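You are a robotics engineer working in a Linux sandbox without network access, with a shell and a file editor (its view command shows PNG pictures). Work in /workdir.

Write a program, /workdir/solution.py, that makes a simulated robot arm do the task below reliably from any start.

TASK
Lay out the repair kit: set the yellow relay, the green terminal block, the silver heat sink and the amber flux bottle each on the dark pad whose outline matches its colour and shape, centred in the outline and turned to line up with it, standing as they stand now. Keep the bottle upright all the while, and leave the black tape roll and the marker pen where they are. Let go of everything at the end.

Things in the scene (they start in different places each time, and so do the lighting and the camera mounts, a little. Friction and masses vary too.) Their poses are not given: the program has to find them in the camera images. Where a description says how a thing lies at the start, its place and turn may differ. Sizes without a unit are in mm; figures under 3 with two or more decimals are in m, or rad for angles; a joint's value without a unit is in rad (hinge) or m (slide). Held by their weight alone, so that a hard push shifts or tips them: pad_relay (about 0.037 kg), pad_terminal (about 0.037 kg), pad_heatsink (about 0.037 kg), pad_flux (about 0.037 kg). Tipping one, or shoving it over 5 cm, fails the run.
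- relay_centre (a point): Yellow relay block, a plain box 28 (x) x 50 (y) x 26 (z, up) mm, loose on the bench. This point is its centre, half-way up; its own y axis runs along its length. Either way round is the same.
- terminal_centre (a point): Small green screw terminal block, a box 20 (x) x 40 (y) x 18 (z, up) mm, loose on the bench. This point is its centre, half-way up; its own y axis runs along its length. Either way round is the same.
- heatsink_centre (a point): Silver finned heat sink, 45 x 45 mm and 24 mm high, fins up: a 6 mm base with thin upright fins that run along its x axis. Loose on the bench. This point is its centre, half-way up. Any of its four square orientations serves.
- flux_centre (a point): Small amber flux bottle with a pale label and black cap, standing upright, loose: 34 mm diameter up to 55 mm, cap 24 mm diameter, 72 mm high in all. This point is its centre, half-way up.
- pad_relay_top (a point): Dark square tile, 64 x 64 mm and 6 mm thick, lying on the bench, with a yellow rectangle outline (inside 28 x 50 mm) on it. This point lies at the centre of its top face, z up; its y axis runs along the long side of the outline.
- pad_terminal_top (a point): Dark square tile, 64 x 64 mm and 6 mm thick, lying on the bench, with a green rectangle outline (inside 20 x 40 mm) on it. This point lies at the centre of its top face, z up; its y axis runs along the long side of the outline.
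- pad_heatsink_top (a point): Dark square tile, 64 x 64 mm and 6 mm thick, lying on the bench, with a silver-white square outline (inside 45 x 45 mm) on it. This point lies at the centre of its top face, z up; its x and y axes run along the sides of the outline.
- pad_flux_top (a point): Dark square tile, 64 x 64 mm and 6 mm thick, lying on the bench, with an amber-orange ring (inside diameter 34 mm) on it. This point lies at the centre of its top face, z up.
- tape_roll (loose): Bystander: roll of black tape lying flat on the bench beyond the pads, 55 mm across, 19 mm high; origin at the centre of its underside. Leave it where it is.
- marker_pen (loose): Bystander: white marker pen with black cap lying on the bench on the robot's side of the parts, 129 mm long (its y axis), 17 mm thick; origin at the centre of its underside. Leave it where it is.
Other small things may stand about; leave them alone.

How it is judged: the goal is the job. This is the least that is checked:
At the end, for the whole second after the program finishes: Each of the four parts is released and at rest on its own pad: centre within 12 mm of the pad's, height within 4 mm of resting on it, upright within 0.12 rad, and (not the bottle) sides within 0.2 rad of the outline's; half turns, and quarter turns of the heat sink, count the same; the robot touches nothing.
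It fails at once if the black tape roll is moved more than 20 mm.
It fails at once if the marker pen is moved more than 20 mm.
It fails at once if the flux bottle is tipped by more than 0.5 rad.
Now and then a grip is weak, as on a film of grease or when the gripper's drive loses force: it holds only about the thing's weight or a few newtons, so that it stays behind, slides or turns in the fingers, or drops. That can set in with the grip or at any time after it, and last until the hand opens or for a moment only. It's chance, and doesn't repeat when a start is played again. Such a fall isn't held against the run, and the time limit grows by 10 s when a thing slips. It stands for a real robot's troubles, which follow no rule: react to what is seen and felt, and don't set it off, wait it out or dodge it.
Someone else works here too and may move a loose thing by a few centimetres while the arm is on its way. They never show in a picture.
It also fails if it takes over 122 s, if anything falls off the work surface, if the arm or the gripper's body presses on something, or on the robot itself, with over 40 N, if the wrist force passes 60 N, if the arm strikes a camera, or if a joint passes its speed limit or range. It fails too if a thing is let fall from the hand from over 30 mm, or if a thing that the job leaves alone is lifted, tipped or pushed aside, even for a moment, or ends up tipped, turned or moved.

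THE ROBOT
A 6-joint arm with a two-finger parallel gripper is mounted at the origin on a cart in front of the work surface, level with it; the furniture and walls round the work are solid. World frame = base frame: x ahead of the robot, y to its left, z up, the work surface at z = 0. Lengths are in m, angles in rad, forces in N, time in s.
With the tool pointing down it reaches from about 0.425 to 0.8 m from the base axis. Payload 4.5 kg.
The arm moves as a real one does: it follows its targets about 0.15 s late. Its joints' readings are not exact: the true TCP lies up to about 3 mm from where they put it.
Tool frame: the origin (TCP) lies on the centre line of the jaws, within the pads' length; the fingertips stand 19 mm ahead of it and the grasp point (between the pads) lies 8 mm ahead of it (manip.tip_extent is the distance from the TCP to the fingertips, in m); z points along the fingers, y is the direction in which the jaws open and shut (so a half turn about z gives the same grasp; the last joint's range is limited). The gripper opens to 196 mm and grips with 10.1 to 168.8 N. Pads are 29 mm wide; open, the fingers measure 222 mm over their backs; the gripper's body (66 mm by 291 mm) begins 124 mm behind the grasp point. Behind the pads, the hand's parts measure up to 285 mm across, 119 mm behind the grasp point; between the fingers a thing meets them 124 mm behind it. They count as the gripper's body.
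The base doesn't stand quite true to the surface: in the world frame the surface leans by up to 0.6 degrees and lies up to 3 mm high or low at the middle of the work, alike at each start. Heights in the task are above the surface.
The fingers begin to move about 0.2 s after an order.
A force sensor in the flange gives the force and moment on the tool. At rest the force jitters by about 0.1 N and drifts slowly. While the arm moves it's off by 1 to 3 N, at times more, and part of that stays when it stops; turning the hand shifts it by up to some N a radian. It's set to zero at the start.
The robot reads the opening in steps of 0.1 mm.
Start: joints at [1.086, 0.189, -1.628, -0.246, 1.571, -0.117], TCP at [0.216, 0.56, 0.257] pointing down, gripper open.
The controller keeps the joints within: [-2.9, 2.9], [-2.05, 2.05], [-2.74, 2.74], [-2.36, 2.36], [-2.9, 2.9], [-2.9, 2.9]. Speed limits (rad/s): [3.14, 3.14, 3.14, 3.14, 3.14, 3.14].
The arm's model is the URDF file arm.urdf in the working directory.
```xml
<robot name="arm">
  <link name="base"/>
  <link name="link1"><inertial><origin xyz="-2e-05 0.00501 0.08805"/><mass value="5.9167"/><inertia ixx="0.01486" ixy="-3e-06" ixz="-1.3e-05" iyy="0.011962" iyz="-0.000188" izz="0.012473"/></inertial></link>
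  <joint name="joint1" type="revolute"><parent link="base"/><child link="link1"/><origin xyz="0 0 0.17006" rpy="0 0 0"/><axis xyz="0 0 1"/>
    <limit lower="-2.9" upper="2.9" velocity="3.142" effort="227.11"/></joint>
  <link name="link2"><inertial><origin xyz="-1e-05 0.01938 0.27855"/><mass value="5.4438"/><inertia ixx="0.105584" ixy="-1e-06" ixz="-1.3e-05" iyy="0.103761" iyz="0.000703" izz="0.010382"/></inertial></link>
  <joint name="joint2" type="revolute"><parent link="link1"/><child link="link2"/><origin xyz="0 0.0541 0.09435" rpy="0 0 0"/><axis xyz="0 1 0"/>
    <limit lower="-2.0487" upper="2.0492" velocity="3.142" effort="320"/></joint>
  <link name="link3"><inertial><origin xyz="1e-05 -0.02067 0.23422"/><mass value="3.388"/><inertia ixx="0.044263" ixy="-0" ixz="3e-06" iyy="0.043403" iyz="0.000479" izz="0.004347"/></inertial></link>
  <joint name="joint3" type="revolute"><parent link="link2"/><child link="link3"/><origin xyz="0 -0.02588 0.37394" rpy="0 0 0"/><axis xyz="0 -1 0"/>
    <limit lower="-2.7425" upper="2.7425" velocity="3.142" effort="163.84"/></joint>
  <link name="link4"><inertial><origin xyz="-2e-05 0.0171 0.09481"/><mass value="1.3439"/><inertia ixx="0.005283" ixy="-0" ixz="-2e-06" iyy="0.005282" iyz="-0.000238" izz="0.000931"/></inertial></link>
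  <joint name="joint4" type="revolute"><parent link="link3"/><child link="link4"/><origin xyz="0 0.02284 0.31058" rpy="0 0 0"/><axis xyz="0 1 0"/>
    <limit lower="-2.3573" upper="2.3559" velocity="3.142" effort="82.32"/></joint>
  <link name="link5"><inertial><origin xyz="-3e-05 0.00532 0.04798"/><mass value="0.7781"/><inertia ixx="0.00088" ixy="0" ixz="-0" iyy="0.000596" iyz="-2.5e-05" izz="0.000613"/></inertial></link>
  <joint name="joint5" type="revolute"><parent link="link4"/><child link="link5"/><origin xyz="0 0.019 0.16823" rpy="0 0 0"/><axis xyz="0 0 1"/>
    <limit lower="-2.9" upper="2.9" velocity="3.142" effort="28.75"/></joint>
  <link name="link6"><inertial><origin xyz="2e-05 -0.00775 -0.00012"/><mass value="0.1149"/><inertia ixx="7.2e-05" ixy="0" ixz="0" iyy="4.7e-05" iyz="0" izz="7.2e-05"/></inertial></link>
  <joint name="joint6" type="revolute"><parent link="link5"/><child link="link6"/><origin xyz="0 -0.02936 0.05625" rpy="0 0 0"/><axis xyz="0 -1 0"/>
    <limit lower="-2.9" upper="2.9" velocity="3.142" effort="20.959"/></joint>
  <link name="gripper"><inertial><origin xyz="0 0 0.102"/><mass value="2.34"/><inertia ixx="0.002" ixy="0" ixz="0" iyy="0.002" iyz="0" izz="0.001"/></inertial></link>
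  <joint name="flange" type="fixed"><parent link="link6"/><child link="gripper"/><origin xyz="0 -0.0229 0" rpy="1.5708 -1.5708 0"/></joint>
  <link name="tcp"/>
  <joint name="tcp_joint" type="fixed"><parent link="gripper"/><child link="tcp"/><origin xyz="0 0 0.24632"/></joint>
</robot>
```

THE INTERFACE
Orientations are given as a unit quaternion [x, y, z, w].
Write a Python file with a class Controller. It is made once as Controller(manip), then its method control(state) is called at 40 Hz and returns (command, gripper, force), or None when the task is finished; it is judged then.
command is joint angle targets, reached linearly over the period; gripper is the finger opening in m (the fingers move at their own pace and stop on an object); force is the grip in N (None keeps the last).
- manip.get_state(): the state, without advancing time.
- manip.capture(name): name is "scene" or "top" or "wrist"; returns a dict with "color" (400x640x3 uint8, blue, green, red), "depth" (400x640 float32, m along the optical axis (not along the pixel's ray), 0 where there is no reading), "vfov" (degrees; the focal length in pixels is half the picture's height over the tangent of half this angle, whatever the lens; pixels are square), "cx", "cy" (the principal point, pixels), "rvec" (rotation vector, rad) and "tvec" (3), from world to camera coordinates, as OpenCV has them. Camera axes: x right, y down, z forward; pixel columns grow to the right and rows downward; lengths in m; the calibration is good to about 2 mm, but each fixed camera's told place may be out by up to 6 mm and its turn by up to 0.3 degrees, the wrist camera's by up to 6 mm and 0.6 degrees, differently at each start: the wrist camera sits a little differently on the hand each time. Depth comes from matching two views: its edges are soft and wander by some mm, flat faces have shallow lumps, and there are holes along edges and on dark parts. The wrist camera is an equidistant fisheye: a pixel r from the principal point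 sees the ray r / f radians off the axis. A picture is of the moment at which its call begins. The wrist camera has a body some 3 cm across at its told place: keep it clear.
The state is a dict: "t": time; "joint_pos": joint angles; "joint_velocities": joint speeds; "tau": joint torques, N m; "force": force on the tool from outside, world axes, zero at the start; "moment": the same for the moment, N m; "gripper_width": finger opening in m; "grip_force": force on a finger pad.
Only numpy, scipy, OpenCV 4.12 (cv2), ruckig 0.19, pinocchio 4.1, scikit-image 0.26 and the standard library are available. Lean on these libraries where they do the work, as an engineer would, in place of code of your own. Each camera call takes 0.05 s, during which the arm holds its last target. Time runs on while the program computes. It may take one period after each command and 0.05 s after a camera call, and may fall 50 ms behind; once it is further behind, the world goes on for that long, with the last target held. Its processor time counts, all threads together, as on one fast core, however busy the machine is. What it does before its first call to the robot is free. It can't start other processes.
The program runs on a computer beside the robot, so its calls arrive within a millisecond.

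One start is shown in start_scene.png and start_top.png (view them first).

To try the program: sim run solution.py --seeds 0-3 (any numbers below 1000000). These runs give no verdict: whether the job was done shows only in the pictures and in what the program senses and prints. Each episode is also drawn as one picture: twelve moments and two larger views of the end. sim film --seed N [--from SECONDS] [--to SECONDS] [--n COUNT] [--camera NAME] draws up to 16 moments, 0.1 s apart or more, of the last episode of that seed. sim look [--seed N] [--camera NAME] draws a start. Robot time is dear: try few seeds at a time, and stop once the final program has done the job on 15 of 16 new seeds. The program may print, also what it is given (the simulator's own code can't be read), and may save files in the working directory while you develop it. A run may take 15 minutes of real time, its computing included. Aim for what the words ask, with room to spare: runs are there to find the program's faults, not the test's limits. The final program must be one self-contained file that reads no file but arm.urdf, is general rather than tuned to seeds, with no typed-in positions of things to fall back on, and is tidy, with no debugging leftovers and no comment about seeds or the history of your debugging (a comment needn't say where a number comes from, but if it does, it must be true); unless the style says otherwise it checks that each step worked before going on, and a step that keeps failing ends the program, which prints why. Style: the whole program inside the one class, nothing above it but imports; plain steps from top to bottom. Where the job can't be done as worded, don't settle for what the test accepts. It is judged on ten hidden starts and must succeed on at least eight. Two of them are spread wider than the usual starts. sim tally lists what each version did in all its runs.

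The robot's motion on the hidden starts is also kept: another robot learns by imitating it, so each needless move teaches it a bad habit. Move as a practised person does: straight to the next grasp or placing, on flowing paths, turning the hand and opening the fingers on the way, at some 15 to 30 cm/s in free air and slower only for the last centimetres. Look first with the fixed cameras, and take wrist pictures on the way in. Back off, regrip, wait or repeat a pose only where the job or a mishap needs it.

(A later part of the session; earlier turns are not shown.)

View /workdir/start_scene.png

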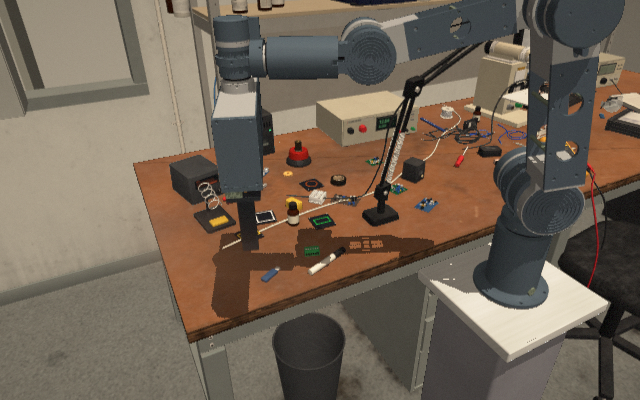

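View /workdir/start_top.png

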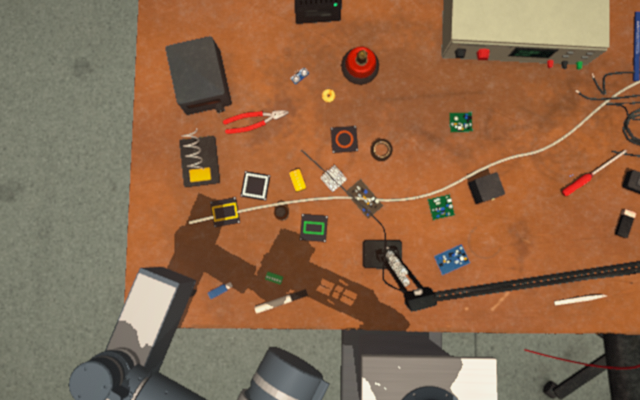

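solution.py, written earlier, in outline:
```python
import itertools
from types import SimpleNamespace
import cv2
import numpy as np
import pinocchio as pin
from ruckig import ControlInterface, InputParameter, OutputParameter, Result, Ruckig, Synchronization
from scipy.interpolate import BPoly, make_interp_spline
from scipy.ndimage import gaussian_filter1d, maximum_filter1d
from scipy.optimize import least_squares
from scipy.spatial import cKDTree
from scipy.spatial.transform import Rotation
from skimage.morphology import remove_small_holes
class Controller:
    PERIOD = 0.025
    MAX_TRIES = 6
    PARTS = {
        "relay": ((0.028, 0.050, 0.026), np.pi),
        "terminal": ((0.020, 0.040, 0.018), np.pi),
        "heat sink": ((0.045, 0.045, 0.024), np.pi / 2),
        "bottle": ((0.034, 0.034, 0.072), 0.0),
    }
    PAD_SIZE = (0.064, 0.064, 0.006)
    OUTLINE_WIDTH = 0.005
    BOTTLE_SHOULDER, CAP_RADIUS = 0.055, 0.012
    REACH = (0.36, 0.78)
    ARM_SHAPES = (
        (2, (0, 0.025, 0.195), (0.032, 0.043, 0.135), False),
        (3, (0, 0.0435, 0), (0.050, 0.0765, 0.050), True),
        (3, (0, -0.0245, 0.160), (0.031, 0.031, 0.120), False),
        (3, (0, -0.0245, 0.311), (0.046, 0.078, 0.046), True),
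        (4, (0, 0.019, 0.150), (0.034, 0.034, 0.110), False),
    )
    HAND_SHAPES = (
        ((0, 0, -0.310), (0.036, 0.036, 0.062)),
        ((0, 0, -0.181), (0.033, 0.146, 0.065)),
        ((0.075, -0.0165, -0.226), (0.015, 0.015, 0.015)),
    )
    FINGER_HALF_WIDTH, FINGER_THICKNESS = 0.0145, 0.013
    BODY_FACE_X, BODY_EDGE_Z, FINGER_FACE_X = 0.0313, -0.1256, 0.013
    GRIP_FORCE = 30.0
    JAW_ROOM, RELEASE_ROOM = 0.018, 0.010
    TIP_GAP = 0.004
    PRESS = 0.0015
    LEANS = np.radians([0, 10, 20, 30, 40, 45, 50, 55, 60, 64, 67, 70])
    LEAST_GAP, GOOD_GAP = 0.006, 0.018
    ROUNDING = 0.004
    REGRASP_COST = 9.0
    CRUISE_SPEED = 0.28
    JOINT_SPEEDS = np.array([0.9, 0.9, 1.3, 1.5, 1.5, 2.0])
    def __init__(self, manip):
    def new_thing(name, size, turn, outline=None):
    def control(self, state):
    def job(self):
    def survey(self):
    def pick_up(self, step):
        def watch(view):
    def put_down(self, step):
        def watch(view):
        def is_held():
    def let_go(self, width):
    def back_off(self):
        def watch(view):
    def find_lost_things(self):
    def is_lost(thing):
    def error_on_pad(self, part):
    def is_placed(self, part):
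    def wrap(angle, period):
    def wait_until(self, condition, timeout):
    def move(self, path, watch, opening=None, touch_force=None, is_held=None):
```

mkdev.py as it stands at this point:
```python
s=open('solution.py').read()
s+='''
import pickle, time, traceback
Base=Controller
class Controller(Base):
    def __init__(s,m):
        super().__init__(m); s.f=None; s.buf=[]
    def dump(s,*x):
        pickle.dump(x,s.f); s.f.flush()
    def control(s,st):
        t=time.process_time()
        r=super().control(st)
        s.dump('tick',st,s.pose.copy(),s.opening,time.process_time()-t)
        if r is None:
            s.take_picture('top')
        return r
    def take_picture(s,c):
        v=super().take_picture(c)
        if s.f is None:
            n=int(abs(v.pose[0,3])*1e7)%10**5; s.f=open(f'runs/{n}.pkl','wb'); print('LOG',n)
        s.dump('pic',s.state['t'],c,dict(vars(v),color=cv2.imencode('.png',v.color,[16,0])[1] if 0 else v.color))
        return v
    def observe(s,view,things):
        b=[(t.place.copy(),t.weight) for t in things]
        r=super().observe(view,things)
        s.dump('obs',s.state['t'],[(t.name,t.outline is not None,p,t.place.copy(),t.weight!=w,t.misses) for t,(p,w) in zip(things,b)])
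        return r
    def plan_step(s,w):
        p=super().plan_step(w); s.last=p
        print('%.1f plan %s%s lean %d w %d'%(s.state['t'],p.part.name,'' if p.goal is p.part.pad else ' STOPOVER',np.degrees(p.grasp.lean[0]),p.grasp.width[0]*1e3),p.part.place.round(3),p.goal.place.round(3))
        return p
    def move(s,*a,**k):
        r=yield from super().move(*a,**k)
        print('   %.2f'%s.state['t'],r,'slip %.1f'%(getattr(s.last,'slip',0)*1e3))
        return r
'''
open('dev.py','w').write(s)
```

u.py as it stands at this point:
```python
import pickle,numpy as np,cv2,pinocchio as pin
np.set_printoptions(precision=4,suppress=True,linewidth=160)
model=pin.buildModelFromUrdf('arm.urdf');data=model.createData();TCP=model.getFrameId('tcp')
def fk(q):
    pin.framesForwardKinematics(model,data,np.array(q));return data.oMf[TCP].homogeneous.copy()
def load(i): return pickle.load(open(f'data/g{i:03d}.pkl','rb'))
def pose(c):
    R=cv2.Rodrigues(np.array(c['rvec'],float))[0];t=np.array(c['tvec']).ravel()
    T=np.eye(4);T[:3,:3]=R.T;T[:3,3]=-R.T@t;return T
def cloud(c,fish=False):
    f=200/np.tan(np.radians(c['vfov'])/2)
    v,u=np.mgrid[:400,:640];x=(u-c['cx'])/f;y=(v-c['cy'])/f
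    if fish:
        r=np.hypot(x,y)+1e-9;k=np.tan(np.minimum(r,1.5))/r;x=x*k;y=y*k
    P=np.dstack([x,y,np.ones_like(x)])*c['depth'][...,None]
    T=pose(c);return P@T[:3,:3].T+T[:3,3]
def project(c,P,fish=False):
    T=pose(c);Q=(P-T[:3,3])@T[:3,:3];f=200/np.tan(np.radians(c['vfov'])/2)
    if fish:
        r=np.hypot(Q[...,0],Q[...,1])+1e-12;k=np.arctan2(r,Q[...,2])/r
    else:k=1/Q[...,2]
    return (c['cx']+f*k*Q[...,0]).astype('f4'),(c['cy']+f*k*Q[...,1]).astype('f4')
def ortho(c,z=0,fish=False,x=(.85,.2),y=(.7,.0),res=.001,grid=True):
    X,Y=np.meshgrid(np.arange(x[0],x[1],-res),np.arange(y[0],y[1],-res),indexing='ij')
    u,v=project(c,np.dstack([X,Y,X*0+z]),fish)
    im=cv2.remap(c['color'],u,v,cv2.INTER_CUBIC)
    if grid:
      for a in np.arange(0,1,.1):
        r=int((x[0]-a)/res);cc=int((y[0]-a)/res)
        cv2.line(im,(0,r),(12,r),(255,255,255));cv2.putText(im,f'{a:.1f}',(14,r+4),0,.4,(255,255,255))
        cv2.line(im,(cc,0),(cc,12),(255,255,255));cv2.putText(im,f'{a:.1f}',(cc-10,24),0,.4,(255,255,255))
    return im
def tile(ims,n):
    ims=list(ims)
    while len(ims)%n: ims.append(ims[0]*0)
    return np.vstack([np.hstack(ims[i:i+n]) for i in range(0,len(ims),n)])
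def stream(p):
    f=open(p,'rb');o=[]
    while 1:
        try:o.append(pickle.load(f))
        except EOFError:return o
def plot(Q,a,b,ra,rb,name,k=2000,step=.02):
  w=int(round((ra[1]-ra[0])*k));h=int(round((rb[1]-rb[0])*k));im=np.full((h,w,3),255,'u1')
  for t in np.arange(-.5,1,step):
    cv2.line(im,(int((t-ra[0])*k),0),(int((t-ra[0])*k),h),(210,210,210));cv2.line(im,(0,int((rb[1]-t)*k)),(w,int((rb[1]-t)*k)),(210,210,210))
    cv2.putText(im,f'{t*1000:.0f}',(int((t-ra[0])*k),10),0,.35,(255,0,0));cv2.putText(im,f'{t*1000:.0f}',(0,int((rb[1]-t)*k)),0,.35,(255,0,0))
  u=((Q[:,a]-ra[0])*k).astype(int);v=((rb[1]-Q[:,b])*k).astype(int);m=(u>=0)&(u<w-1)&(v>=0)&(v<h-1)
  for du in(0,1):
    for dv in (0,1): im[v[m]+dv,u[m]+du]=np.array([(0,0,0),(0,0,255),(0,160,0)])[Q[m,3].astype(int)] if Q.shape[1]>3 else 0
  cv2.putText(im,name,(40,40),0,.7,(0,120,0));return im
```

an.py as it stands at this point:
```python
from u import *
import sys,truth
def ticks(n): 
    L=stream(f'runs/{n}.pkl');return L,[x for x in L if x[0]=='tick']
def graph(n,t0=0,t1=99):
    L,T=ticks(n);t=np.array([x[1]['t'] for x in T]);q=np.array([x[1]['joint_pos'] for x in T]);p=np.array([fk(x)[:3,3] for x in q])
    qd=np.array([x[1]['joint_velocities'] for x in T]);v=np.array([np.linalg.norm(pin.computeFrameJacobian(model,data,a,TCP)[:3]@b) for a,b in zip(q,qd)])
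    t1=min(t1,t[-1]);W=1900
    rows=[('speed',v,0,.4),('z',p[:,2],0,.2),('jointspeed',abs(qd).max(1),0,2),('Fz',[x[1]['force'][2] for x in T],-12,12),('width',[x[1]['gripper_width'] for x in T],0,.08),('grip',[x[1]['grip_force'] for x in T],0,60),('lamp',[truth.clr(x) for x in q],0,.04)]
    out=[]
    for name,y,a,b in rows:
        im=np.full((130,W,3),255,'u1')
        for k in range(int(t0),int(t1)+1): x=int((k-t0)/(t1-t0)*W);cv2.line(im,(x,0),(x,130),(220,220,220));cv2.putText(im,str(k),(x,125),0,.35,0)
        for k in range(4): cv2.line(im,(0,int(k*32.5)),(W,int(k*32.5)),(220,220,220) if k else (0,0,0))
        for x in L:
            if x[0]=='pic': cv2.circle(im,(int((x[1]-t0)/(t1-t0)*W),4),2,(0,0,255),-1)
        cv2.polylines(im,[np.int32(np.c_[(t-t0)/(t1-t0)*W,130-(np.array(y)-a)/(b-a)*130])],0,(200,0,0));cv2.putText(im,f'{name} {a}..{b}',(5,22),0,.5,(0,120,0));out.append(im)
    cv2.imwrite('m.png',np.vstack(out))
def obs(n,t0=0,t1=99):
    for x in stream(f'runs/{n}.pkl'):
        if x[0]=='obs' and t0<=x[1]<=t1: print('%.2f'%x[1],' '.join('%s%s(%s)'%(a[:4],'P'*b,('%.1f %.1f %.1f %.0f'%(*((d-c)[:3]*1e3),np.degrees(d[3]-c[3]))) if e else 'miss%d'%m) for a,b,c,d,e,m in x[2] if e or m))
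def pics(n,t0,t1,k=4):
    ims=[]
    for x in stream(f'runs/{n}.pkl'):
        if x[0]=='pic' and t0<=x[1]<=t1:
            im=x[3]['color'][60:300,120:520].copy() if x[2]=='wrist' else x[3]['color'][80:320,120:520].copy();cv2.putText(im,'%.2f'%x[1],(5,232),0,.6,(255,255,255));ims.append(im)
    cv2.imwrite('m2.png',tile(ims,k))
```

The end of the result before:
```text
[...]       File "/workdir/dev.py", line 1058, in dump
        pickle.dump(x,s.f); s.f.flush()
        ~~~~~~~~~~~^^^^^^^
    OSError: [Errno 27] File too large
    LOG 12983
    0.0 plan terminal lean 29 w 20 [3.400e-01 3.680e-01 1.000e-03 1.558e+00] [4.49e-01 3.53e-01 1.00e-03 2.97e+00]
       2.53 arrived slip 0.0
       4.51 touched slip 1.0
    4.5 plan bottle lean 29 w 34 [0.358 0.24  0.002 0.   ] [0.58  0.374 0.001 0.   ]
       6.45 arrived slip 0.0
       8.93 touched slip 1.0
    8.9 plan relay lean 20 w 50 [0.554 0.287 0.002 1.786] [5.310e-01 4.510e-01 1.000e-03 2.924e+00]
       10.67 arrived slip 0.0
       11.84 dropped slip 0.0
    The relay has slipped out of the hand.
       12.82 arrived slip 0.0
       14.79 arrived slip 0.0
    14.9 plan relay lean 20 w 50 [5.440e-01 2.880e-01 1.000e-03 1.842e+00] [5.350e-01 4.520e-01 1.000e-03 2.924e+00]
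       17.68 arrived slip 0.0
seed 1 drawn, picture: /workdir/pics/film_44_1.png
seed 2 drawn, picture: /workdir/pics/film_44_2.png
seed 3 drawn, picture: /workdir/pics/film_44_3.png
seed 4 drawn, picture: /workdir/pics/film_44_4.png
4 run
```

```bash
cd /workdir; export OMP_NUM_THREADS=1 OPENBLAS_NUM_THREADS=1; python3 - <<'E'
s=open('mkdev.py').read()
s=s.replace("        pickle.dump(x,s.f); s.f.flush()","        if s.f.tell()>5e7: s.f=open(s.f.name+'x','wb')\n        pickle.dump(x,s.f); s.f.flush()")
s=s.replace("p.part.place.round(3),p.goal.place.round(3))","*['%.3f'%v for v in np.r_[p.part.place[[0,1,3]],p.goal.place[[0,1,3]]]])")
s=s.replace("        s.dump('obs'","        s.dump('all',s.state['t'],s.bench_z,[vars(t)|{'pad':0} for t in s.things])\n        s.dump('obs'")
open('mkdev.py','w').write(s)
s=open('u.py').read()
s=s.replace("except EOFError:return o","except (EOFError,pickle.UnpicklingError):\n            import os\n            return o+(stream(p+'x') if os.path.exists(p+'x') else [])")
open('u.py','w').write(s)
E
cat >> an.py <<'E'
def replay(n,name,t0,t1,pad=False):
    import solution,off
    from types import SimpleNamespace as NS
    c=solution.Controller(off.M(None));c.bench_z=0.;ims=[]
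    for x in stream(f'runs/{n}.pkl'):
        if x[0]=='pic':v=NS(**x[3])
        if x[0]=='obs' and t0<=x[1]<=t1:
            for a,b,p,_,e,m in x[2]:
                if a==name and b==pad:
                    th=[t for t in c.things if t.name==name and bool(t.outline)==pad][0];th.place=p.copy()
                    if p[2]<.003 and c.is_over(p,NS(place=np.zeros(4))):pass
                    r=c.match(v,th,p[:2],.008,.001,p[3]+(np.linspace(-.18,.18,7) if th.turn else np.zeros(1)));w=c.locate(v,th,p[:2],.065)
                    eye=v.pose[:3,3]-p[:3]
                    print('%.2f'%x[1],e,m,p,'d %.2f el %.2f'%(np.linalg.norm(eye),eye[2]/np.linalg.norm(eye)),*['[%.1f %.1f %.2f sc %.2f sh %.2f]'%(*((k.xy-p[:2])*1e3),k.yaw-p[3],k.score,k.share) for k in (r,w)])
                    ims.append(np.vstack([c.rectify(v,p[:2],p[2]+c.map_height(v,th),.08,.0008)[0],cv2.cvtColor(((c.evidence(v,th,p[:2],.08,.0008)[0]+1)*127).astype('u1'),cv2.COLOR_GRAY2BGR)]))
    return tile(ims[:9],9)
E
python3 -c "
from an import *
obs(54848,0,9);a=replay(54848,'bottle',0,6);print();obs(7186,6,10);b=replay(7186,'heat sink',3,10);print();obs(12983,10,15);c=replay(12983,'relay',10,15)
cv2.imwrite('m2.png',np.vstack([a,b,c]));graph(12983,10,13)"
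```

View /workdir/m2.png

View /workdir/m.png

```text
1.03 
1.38 
1.73 term(3.5 1.2 2.6 1) rela(19.4 -7.1 2.3 -0) heat(2.7 -2.6 1.8 2)
2.08 term(0.9 0.0 0.2 -1) rela(0.5 -0.6 0.3 2) heat(miss1) bott(3.5 2.0 2.4 0)
3.41 rela(0.1 -0.0 -0.1 -1) heat(miss2)
3.76 termP(4.6 -0.2 2.0 -0) heat(miss2)
4.11 termP(-0.2 0.1 -0.2 0) heat(miss2)
4.46 heat(miss2)
5.61 relaP(4.3 1.7 2.1 0) bottP(3.6 1.5 2.6 0) term(-0.0 0.1 -0.0 2) heat(miss2)
8.99 
1.03 False 0 [ 0.3964  0.2101 -0.0016  0.    ] d 0.64 el 0.72 [-8.0 -8.0 0.00 sc 0.00 sh 0.00] [35.8 68.6 0.00 sc 0.74 sh 0.14]
1.38 False 0 [ 0.3964  0.2101 -0.0016  0.    ] d 0.54 el 0.72 [1.6 3.8 0.00 sc 0.74 sh 0.94] [1.6 3.8 0.00 sc 0.75 sh 0.93]
1.73 False 0 [ 0.3964  0.2101 -0.0016  0.    ] d 0.42 el 0.71 [2.8 2.1 0.00 sc 0.77 sh 1.00] [2.9 2.0 0.00 sc 0.77 sh 1.00]
2.08 True 0 [ 0.3964  0.2101 -0.0016  0.    ] d 0.33 el 0.65 [3.1 0.2 0.00 sc 0.76 sh 1.00] [3.2 0.2 0.00 sc 0.77 sh 1.00]
3.41 False 0 [0.3999 0.2121 0.0008 0.    ] d 0.36 el 0.63 [3.9 7.2 0.00 sc 0.69 sh 0.80] [4.7 7.6 0.00 sc 0.69 sh 0.81]
3.76 False 0 [0.3999 0.2121 0.0008 0.    ] d 0.41 el 0.57 [-8.0 -8.0 0.00 sc 0.00 sh 0.00] [67.9 9.9 0.00 sc 0.62 sh 0.09]
4.11 False 0 [0.3999 0.2121 0.0008 0.    ] d 0.44 el 0.52 [-8.0 -8.0 0.00 sc 0.00 sh 0.00] [57.7 -10.2 0.00 sc 0.00 sh 0.00]
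4.46 False 0 [0.3999 0.2121 0.0008 0.    ] d 0.45 el 0.47 [-8.0 -8.0 0.00 sc 0.00 sh 0.00] [57.5 -17.5 0.00 sc 0.00 sh 0.00]
5.61 False 0 [0.3999 0.2121 0.0008 0.    ] d 0.45 el 0.46 [-8.0 -8.0 0.00 sc 0.00 sh 0.00] [50.0 -42.5 0.00 sc 0.00 sh 0.00]

7.18 termP(-0.0 0.1 -0.0 0) rela(0.1 -0.0 0.0 0) heat(-0.2 0.2 -0.0 -0) bott(0.2 0.4 -0.0 0)
7.53 rela(0.6 0.1 0.0 -0) heat(miss1)
8.68 heat(miss2) heatP(2.4 -0.7 1.0 -1) rela(0.1 -0.1 -0.1 -0) term(0.3 -0.1 -0.2 2)
3.34 False 0 [ 0.3869  0.3397 -0.      0.5113] d 0.37 el 0.80 [-1.6 7.5 -0.01 sc 0.54 sh 0.00] [35.8 59.0 -0.30 sc 0.85 sh 0.18]
3.69 False 0 [ 0.3869  0.3397 -0.      0.5113] d 0.35 el 0.81 [0.5 8.5 0.18 sc 0.94 sh 0.01] [56.4 61.6 0.19 sc 0.54 sh 0.35]
4.78 False 0 [ 0.3869  0.3397 -0.      0.5113] d 0.34 el 0.80 [8.5 8.5 0.18 sc 0.98 sh 0.01] [62.5 64.8 0.04 sc 0.45 sh 0.41]
5.13 False 0 [ 0.3869  0.3397 -0.      0.5113] d 0.38 el 0.87 [3.7 2.4 -0.00 sc 0.81 sh 0.50] [4.2 2.4 -0.00 sc 0.81 sh 0.50]
5.48 True 0 [ 0.3869  0.3397 -0.      0.5113] d 0.31 el 0.91 [3.0 1.6 0.02 sc 0.86 sh 1.00] [2.9 1.6 0.01 sc 0.87 sh 1.00]
5.83 True 0 [0.3897 0.3417 0.0013 0.5412] d 0.24 el 0.91 [0.9 -0.7 -0.05 sc 0.89 sh 1.00] [0.6 -0.6 -0.06 sc 0.89 sh 1.00]
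7.18 True 0 [0.3905 0.3411 0.0014 0.4978] d 0.25 el 0.90 [-0.3 0.3 -0.01 sc 0.86 sh 1.00] [-0.4 0.5 -0.01 sc 0.86 sh 1.00]
7.53 False 1 [0.3903 0.3413 0.0013 0.4938] d 0.24 el 0.88 [-0.1 0.3 0.03 sc 0.56 sh 1.00] [0.2 0.5 0.03 sc 0.56 sh 1.00]
8.68 False 2 [0.3903 0.3413 0.0013 0.4938] d 0.23 el 0.86 [0.5 0.6 0.02 sc 0.52 sh 1.00] [0.4 0.5 0.02 sc 0.53 sh 1.00]

10.34 rela(0.5 -0.1 -0.1 1) term(0.4 0.0 0.1 -0) bott(-0.5 -0.3 0.1 0)
10.34 True 0 [0.555  0.2874 0.0012 1.7869] d 0.29 el 0.85 [0.4 1.1 0.04 sc 0.86 sh 0.97] [0.3 1.1 0.04 sc 0.86 sh 0.98]
```

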